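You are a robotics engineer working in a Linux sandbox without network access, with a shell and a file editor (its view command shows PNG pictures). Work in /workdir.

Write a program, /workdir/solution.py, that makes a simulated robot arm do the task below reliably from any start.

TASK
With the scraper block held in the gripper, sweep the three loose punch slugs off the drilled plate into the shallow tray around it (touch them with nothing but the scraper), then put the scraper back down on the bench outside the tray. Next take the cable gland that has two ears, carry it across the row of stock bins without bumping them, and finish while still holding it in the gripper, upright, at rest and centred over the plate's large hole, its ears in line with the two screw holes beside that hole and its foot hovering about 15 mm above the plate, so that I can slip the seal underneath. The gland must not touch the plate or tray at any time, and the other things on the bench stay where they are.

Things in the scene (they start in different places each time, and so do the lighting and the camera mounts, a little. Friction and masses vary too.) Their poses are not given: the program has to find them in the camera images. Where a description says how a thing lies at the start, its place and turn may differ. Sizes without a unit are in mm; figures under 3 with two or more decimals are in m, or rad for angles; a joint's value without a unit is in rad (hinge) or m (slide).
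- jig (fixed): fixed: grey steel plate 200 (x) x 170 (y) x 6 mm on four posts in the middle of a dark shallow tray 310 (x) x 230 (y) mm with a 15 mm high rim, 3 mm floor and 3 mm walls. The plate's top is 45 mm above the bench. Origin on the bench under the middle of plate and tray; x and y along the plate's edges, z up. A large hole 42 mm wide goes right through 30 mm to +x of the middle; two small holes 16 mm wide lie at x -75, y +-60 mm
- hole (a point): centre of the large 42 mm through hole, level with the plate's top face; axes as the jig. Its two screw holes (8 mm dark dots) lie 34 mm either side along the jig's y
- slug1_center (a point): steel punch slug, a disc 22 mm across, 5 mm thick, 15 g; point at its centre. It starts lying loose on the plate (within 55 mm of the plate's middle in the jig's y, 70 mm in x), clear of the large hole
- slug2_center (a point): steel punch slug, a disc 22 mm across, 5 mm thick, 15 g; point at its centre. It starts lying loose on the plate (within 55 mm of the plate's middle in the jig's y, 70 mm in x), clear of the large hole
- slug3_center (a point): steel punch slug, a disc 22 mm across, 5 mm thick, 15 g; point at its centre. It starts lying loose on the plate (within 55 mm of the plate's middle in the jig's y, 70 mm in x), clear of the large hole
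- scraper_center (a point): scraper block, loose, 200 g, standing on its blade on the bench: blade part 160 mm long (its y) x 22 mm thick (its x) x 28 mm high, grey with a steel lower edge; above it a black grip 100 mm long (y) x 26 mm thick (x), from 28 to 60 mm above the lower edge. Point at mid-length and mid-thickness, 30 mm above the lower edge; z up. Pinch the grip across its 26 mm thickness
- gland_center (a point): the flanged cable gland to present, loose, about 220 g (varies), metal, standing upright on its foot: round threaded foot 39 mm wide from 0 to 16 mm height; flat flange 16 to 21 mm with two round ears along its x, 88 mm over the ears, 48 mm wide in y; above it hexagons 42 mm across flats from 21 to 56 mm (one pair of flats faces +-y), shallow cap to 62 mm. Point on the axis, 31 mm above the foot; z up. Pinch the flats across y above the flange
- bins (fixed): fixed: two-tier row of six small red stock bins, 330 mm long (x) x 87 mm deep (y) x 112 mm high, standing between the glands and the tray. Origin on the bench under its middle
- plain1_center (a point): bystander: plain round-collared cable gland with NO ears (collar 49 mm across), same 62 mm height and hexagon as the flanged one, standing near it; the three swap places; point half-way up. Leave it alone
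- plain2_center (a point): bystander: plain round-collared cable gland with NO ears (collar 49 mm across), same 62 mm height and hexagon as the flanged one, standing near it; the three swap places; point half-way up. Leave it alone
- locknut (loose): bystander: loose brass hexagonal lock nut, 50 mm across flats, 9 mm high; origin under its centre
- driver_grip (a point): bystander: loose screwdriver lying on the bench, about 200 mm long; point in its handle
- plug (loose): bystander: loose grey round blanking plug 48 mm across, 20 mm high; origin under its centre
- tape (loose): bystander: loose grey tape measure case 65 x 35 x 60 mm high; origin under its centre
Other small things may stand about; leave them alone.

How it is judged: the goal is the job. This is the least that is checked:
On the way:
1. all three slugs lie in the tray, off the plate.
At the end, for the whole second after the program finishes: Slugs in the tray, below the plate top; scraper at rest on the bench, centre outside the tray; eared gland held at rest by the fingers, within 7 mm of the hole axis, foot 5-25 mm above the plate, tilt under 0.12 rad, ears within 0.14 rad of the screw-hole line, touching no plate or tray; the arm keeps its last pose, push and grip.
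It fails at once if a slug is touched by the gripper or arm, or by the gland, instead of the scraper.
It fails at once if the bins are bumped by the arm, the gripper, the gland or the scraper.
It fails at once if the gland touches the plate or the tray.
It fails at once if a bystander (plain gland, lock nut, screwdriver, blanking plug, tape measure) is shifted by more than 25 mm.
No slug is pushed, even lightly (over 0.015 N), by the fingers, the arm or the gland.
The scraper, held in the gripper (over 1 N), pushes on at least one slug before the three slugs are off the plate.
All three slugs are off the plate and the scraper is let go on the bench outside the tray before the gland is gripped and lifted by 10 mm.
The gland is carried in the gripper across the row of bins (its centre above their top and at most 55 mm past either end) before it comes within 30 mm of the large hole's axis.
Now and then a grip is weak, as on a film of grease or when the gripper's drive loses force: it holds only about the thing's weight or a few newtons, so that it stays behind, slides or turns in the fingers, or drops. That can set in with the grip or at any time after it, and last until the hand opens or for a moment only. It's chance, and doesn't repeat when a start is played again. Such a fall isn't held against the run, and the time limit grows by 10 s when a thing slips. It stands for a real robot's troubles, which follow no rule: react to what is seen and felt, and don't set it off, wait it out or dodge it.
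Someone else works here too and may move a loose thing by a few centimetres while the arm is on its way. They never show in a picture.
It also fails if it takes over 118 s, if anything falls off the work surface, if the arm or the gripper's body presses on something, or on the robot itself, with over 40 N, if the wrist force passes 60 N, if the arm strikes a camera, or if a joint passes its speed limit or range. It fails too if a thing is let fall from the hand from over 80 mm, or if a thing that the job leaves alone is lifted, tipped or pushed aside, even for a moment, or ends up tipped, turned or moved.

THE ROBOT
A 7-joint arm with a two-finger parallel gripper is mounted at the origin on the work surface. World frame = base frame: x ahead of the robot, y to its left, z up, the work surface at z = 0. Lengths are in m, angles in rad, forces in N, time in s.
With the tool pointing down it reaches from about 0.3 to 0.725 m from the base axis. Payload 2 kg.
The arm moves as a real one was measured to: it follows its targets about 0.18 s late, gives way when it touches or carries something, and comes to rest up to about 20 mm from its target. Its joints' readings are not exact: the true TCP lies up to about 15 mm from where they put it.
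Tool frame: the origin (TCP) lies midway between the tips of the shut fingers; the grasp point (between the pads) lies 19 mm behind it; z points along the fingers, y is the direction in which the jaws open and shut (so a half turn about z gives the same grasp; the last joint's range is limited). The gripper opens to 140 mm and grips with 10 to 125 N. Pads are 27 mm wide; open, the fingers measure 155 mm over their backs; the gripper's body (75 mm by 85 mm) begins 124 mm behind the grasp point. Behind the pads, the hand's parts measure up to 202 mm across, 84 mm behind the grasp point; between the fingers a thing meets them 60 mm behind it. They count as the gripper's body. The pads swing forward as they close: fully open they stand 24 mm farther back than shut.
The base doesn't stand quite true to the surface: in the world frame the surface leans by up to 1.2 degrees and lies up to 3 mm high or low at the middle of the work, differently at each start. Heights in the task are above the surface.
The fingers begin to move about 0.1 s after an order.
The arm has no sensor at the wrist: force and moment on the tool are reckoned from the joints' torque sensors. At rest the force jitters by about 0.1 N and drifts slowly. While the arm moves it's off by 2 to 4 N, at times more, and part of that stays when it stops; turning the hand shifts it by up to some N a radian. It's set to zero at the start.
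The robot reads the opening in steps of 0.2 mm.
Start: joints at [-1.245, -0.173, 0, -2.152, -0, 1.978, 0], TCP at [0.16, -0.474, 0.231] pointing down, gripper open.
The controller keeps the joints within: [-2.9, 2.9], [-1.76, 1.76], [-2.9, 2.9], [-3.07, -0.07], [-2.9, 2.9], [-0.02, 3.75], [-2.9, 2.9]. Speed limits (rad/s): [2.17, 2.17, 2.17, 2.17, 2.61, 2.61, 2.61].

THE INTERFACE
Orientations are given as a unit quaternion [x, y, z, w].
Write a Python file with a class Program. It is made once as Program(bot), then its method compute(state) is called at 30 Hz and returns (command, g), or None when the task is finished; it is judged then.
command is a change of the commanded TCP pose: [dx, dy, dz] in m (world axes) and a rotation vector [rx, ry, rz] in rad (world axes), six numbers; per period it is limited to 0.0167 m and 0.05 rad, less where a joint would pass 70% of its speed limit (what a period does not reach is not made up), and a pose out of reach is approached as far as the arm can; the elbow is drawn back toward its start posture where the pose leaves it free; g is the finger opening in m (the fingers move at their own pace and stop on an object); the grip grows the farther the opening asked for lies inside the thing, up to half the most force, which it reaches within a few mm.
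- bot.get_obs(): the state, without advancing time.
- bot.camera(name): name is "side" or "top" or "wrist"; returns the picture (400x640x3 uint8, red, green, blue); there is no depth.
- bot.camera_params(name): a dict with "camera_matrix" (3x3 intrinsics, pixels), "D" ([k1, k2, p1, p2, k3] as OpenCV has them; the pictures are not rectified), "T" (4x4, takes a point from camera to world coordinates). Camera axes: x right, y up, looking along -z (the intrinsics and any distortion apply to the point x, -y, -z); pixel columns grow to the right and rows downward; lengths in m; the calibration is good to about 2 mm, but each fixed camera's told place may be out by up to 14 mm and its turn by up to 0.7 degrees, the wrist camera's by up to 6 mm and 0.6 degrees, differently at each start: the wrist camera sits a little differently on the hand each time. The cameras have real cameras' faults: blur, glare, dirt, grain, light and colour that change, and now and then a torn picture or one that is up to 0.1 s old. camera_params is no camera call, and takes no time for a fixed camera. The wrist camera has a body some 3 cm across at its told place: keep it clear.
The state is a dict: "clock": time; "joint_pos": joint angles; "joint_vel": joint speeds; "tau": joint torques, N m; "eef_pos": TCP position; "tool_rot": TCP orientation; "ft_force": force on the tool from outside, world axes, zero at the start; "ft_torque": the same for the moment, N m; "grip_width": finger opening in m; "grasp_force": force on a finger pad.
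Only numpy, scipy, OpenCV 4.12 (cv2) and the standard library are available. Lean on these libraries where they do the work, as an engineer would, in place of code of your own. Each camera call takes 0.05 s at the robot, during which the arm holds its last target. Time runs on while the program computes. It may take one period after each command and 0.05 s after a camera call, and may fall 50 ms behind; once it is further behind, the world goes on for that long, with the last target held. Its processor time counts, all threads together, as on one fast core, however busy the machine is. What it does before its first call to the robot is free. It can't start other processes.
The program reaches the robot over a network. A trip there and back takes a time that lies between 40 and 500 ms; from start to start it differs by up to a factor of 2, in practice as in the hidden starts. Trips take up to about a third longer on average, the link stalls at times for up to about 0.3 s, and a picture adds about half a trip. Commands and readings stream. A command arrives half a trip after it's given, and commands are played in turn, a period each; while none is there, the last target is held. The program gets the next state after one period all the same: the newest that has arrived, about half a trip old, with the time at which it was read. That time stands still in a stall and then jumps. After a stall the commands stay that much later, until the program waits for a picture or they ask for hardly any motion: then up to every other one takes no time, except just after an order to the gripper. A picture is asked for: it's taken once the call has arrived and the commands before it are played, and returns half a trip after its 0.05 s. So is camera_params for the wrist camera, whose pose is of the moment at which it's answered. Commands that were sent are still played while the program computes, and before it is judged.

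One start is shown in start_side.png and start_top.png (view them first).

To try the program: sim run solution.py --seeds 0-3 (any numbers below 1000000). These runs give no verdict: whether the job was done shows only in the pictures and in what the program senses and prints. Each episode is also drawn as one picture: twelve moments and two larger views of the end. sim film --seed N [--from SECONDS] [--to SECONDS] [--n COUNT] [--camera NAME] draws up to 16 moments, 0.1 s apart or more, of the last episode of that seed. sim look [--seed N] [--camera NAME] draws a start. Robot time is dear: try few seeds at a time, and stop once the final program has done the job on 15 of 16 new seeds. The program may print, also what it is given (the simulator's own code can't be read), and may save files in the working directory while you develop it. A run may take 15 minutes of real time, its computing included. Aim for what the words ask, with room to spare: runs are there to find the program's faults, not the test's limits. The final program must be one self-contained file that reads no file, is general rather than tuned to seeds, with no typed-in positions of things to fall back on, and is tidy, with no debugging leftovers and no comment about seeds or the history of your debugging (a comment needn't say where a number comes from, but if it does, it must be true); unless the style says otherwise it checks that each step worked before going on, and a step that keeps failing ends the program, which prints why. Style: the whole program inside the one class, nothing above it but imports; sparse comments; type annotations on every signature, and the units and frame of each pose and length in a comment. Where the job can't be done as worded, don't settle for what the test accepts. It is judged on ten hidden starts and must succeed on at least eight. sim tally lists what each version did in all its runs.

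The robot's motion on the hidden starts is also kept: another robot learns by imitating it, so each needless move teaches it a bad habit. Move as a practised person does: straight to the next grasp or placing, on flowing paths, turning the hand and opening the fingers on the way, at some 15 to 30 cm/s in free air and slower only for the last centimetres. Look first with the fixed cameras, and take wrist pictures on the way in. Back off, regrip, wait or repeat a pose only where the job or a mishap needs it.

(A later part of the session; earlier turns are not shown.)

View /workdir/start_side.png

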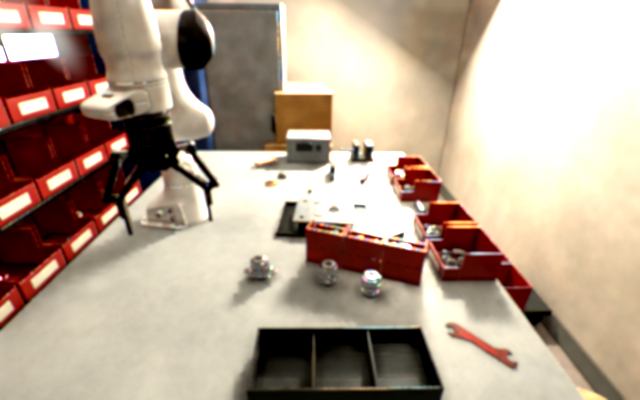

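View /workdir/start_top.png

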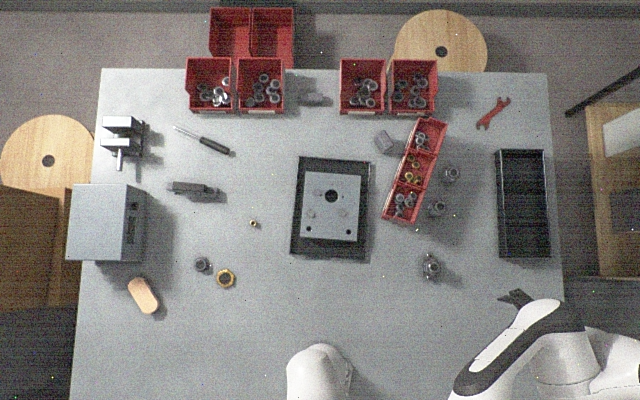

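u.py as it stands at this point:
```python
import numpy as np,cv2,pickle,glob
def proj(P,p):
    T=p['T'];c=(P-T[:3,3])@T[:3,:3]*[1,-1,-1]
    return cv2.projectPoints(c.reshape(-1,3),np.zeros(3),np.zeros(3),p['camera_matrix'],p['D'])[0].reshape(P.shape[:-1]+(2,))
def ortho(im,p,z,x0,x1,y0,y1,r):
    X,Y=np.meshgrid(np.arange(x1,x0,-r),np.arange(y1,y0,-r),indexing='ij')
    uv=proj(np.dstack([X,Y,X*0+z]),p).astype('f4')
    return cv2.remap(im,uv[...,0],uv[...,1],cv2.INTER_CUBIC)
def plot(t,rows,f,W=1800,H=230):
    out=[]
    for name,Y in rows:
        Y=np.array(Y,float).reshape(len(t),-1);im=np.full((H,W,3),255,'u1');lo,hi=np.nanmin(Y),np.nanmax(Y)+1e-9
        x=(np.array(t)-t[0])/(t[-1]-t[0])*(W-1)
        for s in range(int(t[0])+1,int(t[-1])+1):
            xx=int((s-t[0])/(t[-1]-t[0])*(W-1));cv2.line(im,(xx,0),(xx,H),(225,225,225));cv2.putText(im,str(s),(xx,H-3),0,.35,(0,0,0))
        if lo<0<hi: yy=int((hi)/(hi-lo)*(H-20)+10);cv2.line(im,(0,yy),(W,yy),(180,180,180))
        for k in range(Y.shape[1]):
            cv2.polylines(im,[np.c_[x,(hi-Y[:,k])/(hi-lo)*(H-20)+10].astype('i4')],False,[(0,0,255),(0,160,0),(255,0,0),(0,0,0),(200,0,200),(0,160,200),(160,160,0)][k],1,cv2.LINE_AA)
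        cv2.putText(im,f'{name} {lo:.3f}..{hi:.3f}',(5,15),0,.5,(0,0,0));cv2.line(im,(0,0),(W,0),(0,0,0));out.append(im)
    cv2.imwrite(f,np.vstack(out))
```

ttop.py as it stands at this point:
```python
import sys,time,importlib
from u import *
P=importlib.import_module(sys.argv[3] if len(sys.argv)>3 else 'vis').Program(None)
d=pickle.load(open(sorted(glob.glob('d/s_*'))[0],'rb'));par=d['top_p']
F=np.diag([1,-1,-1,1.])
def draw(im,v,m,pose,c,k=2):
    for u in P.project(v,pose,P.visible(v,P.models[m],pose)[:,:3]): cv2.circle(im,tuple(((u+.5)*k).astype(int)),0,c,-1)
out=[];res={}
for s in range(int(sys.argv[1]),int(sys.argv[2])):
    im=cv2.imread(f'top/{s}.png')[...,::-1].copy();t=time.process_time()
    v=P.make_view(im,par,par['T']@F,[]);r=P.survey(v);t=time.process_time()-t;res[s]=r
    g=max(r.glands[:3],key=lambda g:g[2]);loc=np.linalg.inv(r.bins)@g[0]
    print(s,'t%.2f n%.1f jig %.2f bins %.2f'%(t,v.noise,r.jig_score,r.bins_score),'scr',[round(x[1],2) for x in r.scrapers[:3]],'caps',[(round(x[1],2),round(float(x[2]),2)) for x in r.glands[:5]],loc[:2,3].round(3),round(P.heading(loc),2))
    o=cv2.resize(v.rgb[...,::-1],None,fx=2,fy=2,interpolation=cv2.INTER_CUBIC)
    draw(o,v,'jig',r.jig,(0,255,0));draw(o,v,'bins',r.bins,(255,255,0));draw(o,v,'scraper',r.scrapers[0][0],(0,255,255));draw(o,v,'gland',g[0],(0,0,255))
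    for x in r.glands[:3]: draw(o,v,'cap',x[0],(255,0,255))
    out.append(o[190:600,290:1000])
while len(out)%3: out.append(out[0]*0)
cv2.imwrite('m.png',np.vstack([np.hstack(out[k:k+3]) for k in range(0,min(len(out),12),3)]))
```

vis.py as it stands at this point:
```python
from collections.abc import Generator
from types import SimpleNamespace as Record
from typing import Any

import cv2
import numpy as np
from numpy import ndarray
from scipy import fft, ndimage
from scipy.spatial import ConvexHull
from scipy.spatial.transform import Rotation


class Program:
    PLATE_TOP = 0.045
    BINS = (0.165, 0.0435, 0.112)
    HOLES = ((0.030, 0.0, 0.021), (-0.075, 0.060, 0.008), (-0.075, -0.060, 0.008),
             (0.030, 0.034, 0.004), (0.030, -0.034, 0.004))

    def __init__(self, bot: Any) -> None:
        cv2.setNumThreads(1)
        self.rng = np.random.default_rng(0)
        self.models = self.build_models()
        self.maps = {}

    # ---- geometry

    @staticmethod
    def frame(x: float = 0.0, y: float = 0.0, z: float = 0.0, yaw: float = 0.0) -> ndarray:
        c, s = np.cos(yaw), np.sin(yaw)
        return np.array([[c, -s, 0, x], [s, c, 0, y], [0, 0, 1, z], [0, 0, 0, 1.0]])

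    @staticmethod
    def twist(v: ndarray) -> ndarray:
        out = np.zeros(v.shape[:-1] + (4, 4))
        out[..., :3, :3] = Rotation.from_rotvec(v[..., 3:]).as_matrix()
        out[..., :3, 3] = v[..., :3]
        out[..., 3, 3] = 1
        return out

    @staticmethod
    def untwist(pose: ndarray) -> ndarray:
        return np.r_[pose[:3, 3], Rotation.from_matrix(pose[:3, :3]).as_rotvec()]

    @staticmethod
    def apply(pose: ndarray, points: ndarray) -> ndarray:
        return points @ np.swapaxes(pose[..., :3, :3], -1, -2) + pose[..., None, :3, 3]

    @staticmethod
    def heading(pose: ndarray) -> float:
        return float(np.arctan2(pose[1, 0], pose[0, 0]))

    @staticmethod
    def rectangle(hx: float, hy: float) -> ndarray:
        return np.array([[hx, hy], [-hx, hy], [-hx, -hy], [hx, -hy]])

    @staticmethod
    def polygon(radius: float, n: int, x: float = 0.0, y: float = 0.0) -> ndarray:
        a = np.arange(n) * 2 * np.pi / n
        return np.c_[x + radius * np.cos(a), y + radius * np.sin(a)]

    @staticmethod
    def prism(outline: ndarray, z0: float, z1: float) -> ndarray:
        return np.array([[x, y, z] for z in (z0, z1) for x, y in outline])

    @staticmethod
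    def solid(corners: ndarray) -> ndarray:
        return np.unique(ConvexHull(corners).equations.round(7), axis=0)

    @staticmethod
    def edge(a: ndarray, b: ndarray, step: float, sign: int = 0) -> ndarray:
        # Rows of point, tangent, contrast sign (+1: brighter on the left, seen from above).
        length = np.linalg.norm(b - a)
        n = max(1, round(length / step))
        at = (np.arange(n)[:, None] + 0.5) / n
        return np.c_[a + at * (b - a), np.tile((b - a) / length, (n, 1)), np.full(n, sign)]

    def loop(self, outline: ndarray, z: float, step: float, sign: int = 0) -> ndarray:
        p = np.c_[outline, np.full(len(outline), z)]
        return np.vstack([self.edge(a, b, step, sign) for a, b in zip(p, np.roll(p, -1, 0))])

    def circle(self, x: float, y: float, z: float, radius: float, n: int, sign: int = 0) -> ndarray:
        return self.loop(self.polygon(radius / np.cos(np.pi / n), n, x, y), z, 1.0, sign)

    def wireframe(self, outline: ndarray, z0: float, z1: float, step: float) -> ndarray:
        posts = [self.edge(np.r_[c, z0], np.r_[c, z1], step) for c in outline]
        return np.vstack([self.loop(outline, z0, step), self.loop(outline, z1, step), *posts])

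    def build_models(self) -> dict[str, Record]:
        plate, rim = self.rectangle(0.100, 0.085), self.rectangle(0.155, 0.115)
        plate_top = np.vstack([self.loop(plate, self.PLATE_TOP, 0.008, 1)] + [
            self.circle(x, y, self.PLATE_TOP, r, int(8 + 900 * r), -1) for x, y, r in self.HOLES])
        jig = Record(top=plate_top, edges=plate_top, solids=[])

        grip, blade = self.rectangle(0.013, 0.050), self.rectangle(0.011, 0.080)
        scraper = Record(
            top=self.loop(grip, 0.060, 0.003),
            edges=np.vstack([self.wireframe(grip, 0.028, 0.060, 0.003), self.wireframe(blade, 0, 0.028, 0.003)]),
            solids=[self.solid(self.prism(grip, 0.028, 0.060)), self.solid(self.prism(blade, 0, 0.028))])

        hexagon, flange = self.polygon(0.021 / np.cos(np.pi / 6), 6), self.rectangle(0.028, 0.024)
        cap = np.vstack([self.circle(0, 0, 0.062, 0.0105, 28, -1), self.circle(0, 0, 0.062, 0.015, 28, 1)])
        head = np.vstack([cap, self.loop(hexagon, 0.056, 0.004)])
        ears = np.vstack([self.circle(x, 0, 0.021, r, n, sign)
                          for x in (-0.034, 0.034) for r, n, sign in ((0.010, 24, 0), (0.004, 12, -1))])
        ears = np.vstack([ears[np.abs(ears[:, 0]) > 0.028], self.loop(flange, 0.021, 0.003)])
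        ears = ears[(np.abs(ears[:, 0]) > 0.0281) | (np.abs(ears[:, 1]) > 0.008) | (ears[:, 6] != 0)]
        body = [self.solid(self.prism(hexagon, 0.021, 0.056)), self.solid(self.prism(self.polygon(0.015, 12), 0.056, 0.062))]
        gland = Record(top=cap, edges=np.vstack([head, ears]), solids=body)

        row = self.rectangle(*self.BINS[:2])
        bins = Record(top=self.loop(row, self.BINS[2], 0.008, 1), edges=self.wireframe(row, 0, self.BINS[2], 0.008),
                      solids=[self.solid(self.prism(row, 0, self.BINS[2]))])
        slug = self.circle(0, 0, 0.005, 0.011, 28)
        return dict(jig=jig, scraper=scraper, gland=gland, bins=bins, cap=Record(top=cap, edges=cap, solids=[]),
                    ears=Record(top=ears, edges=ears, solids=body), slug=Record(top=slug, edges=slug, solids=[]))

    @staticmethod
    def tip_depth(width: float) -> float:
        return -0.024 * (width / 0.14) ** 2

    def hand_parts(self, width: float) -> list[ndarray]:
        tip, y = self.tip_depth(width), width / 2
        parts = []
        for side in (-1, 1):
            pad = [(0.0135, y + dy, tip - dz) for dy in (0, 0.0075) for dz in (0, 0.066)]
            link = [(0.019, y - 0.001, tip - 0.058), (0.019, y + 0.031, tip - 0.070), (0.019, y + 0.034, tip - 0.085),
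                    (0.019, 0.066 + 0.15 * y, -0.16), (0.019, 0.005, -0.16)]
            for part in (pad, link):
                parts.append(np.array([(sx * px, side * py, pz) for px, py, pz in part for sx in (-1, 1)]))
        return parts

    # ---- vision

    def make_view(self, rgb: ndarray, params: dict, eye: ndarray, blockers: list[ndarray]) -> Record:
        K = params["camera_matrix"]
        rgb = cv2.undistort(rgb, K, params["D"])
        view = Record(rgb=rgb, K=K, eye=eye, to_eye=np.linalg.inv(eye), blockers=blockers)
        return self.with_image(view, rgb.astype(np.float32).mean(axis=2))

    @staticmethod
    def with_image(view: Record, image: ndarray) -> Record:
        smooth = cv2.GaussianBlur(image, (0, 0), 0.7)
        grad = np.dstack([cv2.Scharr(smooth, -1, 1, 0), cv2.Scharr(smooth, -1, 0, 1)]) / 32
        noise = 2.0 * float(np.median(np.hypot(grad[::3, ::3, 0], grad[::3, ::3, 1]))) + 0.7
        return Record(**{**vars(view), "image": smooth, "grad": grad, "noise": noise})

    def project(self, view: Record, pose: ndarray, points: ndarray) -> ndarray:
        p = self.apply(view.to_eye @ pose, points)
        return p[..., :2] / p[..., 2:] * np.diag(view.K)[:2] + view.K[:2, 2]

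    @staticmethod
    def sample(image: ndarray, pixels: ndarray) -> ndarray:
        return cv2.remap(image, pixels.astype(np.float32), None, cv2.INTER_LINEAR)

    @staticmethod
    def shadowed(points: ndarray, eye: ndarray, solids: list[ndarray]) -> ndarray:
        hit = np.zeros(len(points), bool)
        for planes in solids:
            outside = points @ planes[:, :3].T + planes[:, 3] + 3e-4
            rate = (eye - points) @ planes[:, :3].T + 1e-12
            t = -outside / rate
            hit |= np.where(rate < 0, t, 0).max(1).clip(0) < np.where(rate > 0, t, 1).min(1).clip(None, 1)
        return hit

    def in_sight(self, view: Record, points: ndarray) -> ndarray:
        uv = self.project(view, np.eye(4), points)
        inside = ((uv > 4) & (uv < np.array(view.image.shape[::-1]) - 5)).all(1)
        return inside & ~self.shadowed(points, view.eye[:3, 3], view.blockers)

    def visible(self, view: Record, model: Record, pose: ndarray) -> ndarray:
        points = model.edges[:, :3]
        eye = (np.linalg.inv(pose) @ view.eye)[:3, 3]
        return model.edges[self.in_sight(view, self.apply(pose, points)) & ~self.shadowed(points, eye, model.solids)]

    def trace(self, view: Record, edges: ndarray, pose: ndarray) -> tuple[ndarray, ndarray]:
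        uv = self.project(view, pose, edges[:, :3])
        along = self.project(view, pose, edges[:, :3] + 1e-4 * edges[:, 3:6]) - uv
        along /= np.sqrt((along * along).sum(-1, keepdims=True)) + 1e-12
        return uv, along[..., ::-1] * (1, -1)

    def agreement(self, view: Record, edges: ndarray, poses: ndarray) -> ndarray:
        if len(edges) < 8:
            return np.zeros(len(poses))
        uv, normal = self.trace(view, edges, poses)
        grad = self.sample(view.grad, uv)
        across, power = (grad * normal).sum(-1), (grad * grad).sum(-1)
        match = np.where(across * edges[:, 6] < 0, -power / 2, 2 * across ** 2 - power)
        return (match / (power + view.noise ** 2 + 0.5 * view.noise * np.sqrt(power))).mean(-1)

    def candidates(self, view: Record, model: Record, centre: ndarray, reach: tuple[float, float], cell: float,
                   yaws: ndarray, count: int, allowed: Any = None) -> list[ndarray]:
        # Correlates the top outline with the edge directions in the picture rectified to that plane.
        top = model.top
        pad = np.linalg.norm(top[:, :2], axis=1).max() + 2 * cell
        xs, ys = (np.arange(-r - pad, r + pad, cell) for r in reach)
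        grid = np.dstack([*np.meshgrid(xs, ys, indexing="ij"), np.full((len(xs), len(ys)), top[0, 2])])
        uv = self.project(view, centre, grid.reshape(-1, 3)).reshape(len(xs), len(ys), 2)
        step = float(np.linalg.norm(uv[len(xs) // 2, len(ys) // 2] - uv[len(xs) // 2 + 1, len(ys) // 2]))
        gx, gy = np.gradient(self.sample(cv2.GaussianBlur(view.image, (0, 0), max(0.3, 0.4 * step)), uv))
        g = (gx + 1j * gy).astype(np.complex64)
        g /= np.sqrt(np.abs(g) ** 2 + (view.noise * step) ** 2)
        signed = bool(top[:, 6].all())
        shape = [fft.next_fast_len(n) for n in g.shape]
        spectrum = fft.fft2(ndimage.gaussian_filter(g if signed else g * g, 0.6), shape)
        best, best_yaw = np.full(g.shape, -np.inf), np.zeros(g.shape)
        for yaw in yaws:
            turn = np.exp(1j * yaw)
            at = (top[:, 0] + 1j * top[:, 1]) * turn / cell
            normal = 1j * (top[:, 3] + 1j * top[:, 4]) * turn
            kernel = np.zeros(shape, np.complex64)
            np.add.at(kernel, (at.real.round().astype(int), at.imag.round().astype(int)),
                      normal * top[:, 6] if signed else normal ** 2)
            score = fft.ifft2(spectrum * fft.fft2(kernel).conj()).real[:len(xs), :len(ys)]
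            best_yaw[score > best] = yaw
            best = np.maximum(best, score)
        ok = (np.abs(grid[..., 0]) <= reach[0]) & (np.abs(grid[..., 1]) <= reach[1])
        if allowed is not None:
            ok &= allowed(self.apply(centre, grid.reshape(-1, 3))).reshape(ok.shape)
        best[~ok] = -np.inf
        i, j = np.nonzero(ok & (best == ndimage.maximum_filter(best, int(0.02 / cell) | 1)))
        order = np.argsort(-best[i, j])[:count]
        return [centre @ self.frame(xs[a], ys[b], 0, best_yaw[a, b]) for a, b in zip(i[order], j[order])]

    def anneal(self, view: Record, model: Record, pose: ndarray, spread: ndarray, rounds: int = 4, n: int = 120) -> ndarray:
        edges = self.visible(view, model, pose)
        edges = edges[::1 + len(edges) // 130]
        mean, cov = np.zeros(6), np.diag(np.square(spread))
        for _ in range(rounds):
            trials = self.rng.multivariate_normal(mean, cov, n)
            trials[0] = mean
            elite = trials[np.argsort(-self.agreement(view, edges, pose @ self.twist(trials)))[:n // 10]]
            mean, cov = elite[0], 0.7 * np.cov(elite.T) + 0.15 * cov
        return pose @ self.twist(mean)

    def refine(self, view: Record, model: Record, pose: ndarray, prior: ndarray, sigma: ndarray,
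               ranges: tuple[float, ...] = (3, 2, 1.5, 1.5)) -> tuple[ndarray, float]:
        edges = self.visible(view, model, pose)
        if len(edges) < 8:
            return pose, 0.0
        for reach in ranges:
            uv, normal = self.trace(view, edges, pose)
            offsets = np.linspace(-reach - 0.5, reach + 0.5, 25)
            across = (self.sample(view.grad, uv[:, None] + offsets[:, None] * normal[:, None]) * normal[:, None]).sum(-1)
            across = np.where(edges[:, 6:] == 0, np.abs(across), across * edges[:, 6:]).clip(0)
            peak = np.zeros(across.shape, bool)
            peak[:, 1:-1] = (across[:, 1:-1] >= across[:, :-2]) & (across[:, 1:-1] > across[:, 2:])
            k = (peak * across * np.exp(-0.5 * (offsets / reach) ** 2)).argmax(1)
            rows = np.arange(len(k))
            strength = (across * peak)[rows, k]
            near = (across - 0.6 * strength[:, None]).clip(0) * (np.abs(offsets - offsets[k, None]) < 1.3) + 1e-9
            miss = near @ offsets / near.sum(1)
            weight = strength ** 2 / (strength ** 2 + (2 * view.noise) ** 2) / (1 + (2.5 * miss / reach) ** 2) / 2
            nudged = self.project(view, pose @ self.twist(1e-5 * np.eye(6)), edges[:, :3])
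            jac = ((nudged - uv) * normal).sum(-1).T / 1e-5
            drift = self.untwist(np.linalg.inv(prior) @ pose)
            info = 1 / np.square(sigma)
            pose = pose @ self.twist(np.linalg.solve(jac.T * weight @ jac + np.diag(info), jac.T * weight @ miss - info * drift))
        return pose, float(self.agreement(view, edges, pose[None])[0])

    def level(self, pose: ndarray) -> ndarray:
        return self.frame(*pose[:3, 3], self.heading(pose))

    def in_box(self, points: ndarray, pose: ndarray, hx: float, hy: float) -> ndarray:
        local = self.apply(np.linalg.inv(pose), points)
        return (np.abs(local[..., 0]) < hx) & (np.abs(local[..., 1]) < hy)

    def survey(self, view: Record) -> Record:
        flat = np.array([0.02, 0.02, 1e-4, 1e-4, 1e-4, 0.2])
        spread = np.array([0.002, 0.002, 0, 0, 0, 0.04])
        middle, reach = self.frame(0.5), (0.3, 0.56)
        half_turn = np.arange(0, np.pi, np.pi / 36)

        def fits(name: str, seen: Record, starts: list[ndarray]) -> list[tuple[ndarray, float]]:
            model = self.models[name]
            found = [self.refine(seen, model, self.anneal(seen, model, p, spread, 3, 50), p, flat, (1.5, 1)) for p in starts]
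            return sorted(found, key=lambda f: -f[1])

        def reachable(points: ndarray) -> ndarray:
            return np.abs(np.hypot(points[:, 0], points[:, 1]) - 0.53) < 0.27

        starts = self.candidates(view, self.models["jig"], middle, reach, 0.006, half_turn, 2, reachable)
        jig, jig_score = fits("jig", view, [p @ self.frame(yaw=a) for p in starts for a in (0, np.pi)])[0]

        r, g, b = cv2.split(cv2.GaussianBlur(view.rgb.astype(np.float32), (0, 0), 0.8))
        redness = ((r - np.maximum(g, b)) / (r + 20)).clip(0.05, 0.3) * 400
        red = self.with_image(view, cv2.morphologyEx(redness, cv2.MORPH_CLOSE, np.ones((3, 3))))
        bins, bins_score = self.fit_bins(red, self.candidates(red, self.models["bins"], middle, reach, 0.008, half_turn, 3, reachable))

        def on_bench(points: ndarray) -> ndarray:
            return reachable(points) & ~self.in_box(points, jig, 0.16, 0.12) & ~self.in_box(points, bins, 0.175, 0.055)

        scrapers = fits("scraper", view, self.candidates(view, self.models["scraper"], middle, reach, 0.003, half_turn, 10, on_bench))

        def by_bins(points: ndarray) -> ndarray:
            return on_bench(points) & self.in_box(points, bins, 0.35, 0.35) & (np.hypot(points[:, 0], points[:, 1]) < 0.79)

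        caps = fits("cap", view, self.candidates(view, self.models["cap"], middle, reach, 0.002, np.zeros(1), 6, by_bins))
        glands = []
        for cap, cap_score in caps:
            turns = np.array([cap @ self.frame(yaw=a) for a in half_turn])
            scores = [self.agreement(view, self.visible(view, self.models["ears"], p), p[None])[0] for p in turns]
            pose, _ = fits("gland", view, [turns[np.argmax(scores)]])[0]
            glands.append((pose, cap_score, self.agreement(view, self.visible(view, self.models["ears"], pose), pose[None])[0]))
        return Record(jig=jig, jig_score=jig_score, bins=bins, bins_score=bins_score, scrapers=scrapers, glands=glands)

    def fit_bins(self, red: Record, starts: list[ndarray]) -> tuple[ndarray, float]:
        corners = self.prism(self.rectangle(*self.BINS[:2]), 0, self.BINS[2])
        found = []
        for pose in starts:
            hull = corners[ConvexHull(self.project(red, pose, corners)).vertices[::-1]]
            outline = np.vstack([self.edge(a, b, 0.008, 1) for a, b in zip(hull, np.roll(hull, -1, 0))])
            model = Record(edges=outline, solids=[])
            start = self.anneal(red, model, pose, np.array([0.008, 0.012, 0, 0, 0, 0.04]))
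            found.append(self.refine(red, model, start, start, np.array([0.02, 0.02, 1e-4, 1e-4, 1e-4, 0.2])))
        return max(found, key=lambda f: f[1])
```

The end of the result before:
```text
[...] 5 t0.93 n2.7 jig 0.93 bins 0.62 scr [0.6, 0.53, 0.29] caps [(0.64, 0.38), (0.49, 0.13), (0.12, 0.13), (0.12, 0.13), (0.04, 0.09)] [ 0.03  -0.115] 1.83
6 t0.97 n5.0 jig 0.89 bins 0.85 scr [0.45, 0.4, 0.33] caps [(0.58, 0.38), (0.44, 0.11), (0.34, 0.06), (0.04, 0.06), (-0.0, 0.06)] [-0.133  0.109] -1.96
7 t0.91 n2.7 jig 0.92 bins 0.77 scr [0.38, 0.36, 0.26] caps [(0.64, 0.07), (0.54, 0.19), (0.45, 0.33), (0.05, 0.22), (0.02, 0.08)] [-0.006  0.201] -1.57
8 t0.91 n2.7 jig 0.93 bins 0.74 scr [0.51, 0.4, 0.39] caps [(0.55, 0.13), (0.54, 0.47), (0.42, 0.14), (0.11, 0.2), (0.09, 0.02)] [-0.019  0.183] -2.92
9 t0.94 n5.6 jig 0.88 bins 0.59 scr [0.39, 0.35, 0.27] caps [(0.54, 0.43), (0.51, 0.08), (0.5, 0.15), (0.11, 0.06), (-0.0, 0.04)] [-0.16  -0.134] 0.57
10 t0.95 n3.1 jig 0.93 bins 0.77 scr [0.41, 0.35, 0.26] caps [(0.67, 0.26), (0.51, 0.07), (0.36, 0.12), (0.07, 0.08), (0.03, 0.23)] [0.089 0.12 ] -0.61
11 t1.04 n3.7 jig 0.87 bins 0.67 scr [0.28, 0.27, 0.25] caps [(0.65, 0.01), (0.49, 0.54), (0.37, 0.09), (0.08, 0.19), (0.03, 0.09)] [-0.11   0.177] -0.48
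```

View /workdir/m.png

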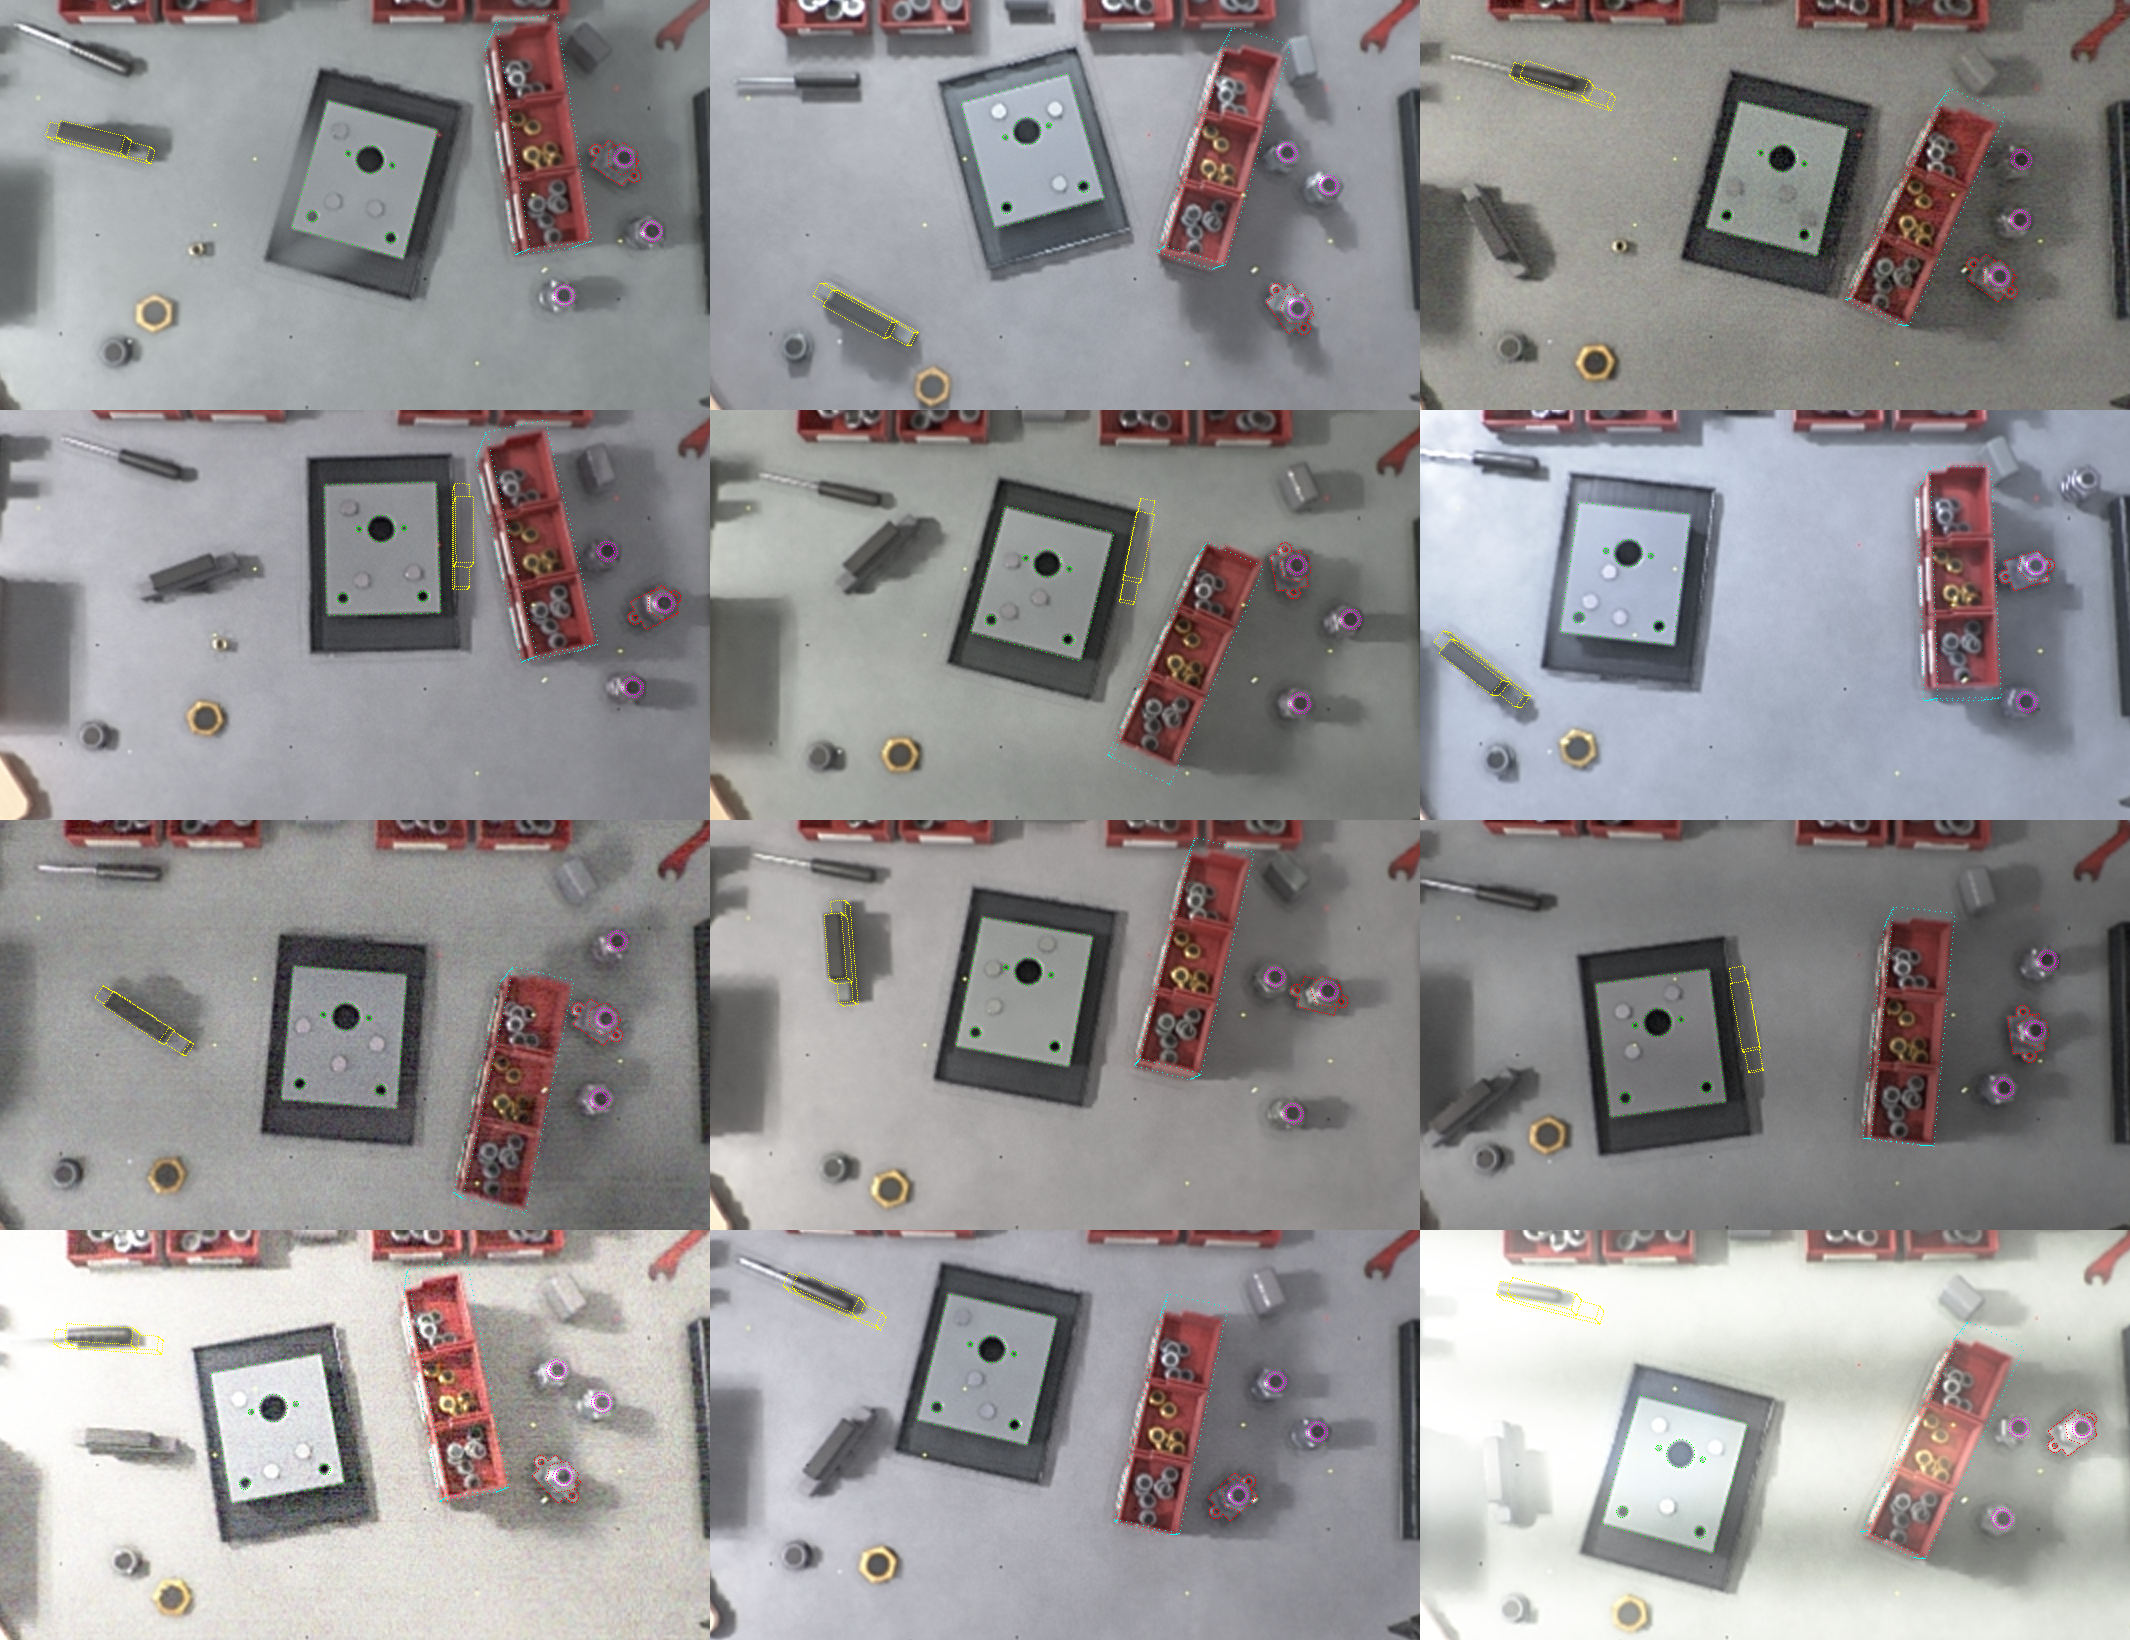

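```bash
cd /workdir; cat > t2.py <<'E'
import sys,time,importlib
from u import *
P=importlib.import_module('vis').Program(None)
d=pickle.load(open(sorted(glob.glob('d/s_*'))[0],'rb'));par=d['top_p']
F=np.diag([1,-1,-1,1.])
out=[]
for s in range(60):
    im=cv2.imread(f'top/{s}.png')[...,::-1].copy()
    v=P.make_view(im,par,par['T']@F,[]);r=P.survey(v)
    c=[x for x in r.scrapers if np.hypot(*x[0][:2,3])<0.73 and not P.in_box(x[0][None,:3,3],r.jig,.18,.14)[0]]
    p=c[0][0];u=P.project(v,p,np.array([[0,0,.04]]))[0].astype(int)
    o=cv2.resize(v.rgb[max(0,u[1]-38):u[1]+38,max(0,u[0]-38):u[0]+38,::-1],(190,190),interpolation=cv2.INTER_CUBIC)
    cv2.putText(o,'%d %.2f %.2f r%.2f'%(s,c[0][1],c[1][1] if len(c)>1 else 0,np.hypot(*p[:2,3])),(2,14),0,.5,(0,255,255));out.append(o)
cv2.imwrite('m.png',np.vstack([np.hstack(out[k:k+10]) for k in range(0,60,10)]))
E
OMP_NUM_THREADS=1 python3 t2.py
```

View /workdir/m.png

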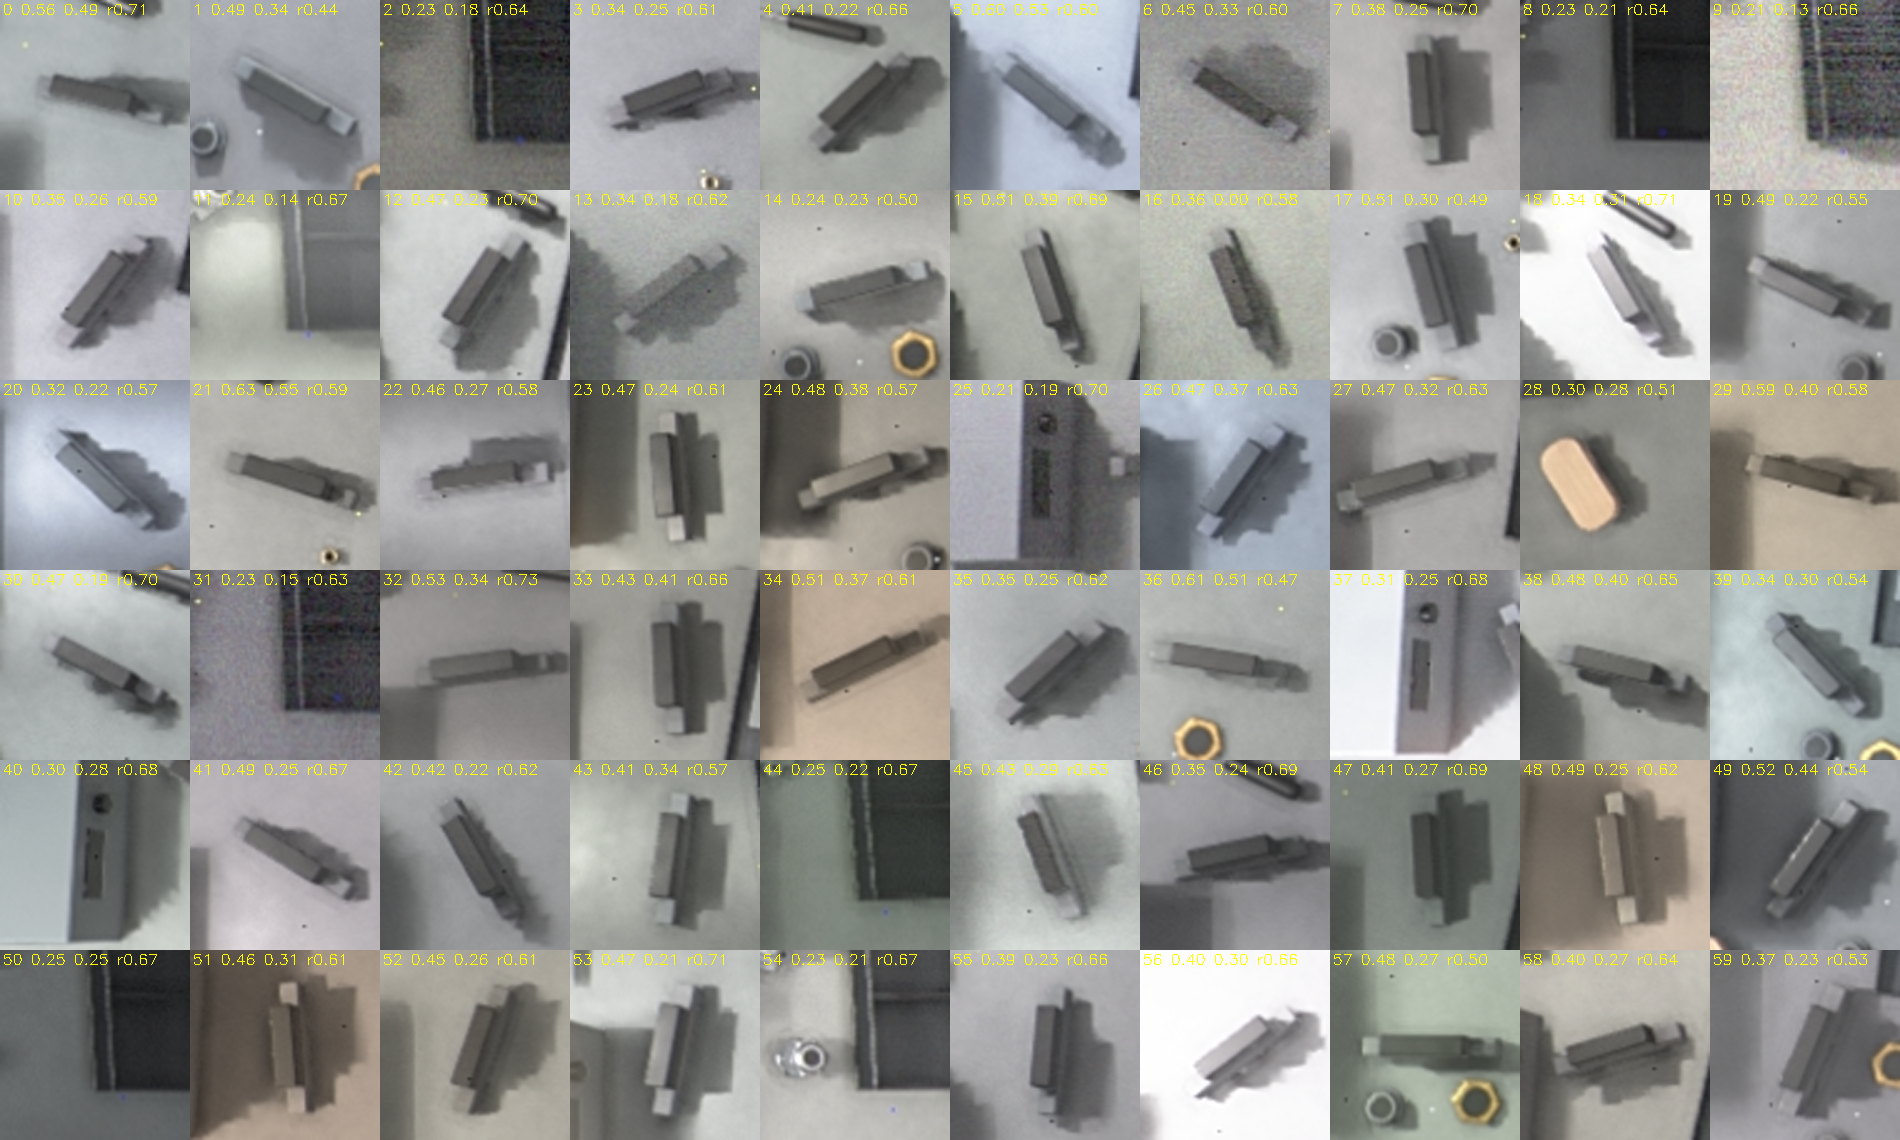

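```bash
cd /workdir; python3 - <<'E'
s=open('vis.py').read()
a=s.index("        # Correlates the top outline");b=s.index("        ok = (np.abs(grid[..., 0])")
s=s[:a]+'''        # Correlates each level outline with the edge directions in the picture rectified to its height.
        top = model.top
        pad = np.linalg.norm(top[:, :2], axis=1).max() + 2 * cell
        xs, ys = (np.arange(-r - pad, r + pad, cell) for r in reach)
        grid = np.dstack([*np.meshgrid(xs, ys, indexing="ij"), np.zeros((len(xs), len(ys)))])
        step = cell * view.K[0, 0] / (view.to_eye @ centre)[2, 3]
        image = cv2.GaussianBlur(view.image, (0, 0), max(0.3, 0.4 * step))
        signed = bool(top[:, 6].all())
        shape = [fft.next_fast_len(n) for n in grid.shape[:2]]
        layers = []
        for z in np.unique(top[:, 2].round(4)):
            uv = self.project(view, centre @ self.frame(z=z), grid.reshape(-1, 3)).reshape(len(xs), len(ys), 2)
            gx, gy = np.gradient(self.sample(image, uv))
            g = (gx + 1j * gy).astype(np.complex64)
            g /= np.sqrt(np.abs(g) ** 2 + (view.noise * step) ** 2)
            layers.append((top[top[:, 2].round(4) == z], fft.fft2(ndimage.gaussian_filter(g if signed else g * g, 0.6), shape)))
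        best, best_yaw = np.full(grid.shape[:2], -np.inf), np.zeros(grid.shape[:2])
        for yaw in yaws:
            turn, product = np.exp(1j * yaw), 0
            for edges, spectrum in layers:
                at = (edges[:, 0] + 1j * edges[:, 1]) * turn / cell
                normal = 1j * (edges[:, 3] + 1j * edges[:, 4]) * turn
                kernel = np.zeros(shape, np.complex64)
                np.add.at(kernel, (at.real.round().astype(int), at.imag.round().astype(int)),
                          normal * edges[:, 6] if signed else normal ** 2)
                product = product + spectrum * fft.fft2(kernel).conj()
            score = fft.ifft2(product).real[:len(xs), :len(ys)]
            best_yaw[score > best] = yaw
            best = np.maximum(best, score)
'''+s[b:]
s=s.replace('''        scraper = Record(
            top=self.loop(grip, 0.060, 0.003),''','''        outlines = np.vstack([self.loop(grip, 0.060, 0.003), self.loop(blade, 0.028, 0.003)])
        outlines = outlines[(outlines[:, 2] > 0.05) | (np.abs(outlines[:, 1]) > 0.056)]
        ends = outlines[np.abs(outlines[:, 3]) > 0.5]
        beyond = np.vstack([self.edge(np.array([x, y, z]), np.array([x, 1.4 * y, z]), 0.003)
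                            for x in (-0.012, 0.012) for y in (-0.095, 0.095) for z in (0.028, 0.06)])
        scraper = Record(
            top=np.vstack([outlines, ends]), ends=ends, beyond=beyond,''')
s=s.replace('''        scrapers = fits("scraper", view, self.candidates(view, self.models["scraper"], middle, reach, 0.003, half_turn, 10, on_bench))
''','''        def tray_side(points: ndarray) -> ndarray:
            across = self.apply(np.linalg.inv(bins), np.vstack([jig[:3, 3], points]))[:, 1]
            return ((across[1:] * across[0] > 0) & (np.hypot(points[:, 0], points[:, 1]) < 0.75) & on_bench(points)
                    & ~self.in_box(points, jig, 0.18, 0.14))

        model = self.models["scraper"]
        scrapers = fits("scraper", view, self.candidates(view, model, middle, reach, 0.003, half_turn, 10, tray_side))
        scrapers = [(p, s + 0.5 * (self.agreement(view, model.ends, p[None])[0] - max(0, self.agreement(view, model.beyond, p[None])[0]))) for p, s in scrapers]
        scrapers.sort(key=lambda f: -f[1])
''')
open('vis.py','w').write(s)
s=open('t2.py').read()
s=s.replace("c=[x for x in r.scrapers if np.hypot(*x[0][:2,3])<0.73 and not P.in_box(x[0][None,:3,3],r.jig,.18,.14)[0]]","c=r.scrapers[:1]+[x for x in r.scrapers if np.linalg.norm(x[0][:2,3]-r.scrapers[0][0][:2,3])>.07]")
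open('t2.py','w').write(s)
E
time OMP_NUM_THREADS=1 python3 t2.py
```

View /workdir/m.png

```text

real	0m56.045s
user	0m52.826s
sys	0m3.184s
```

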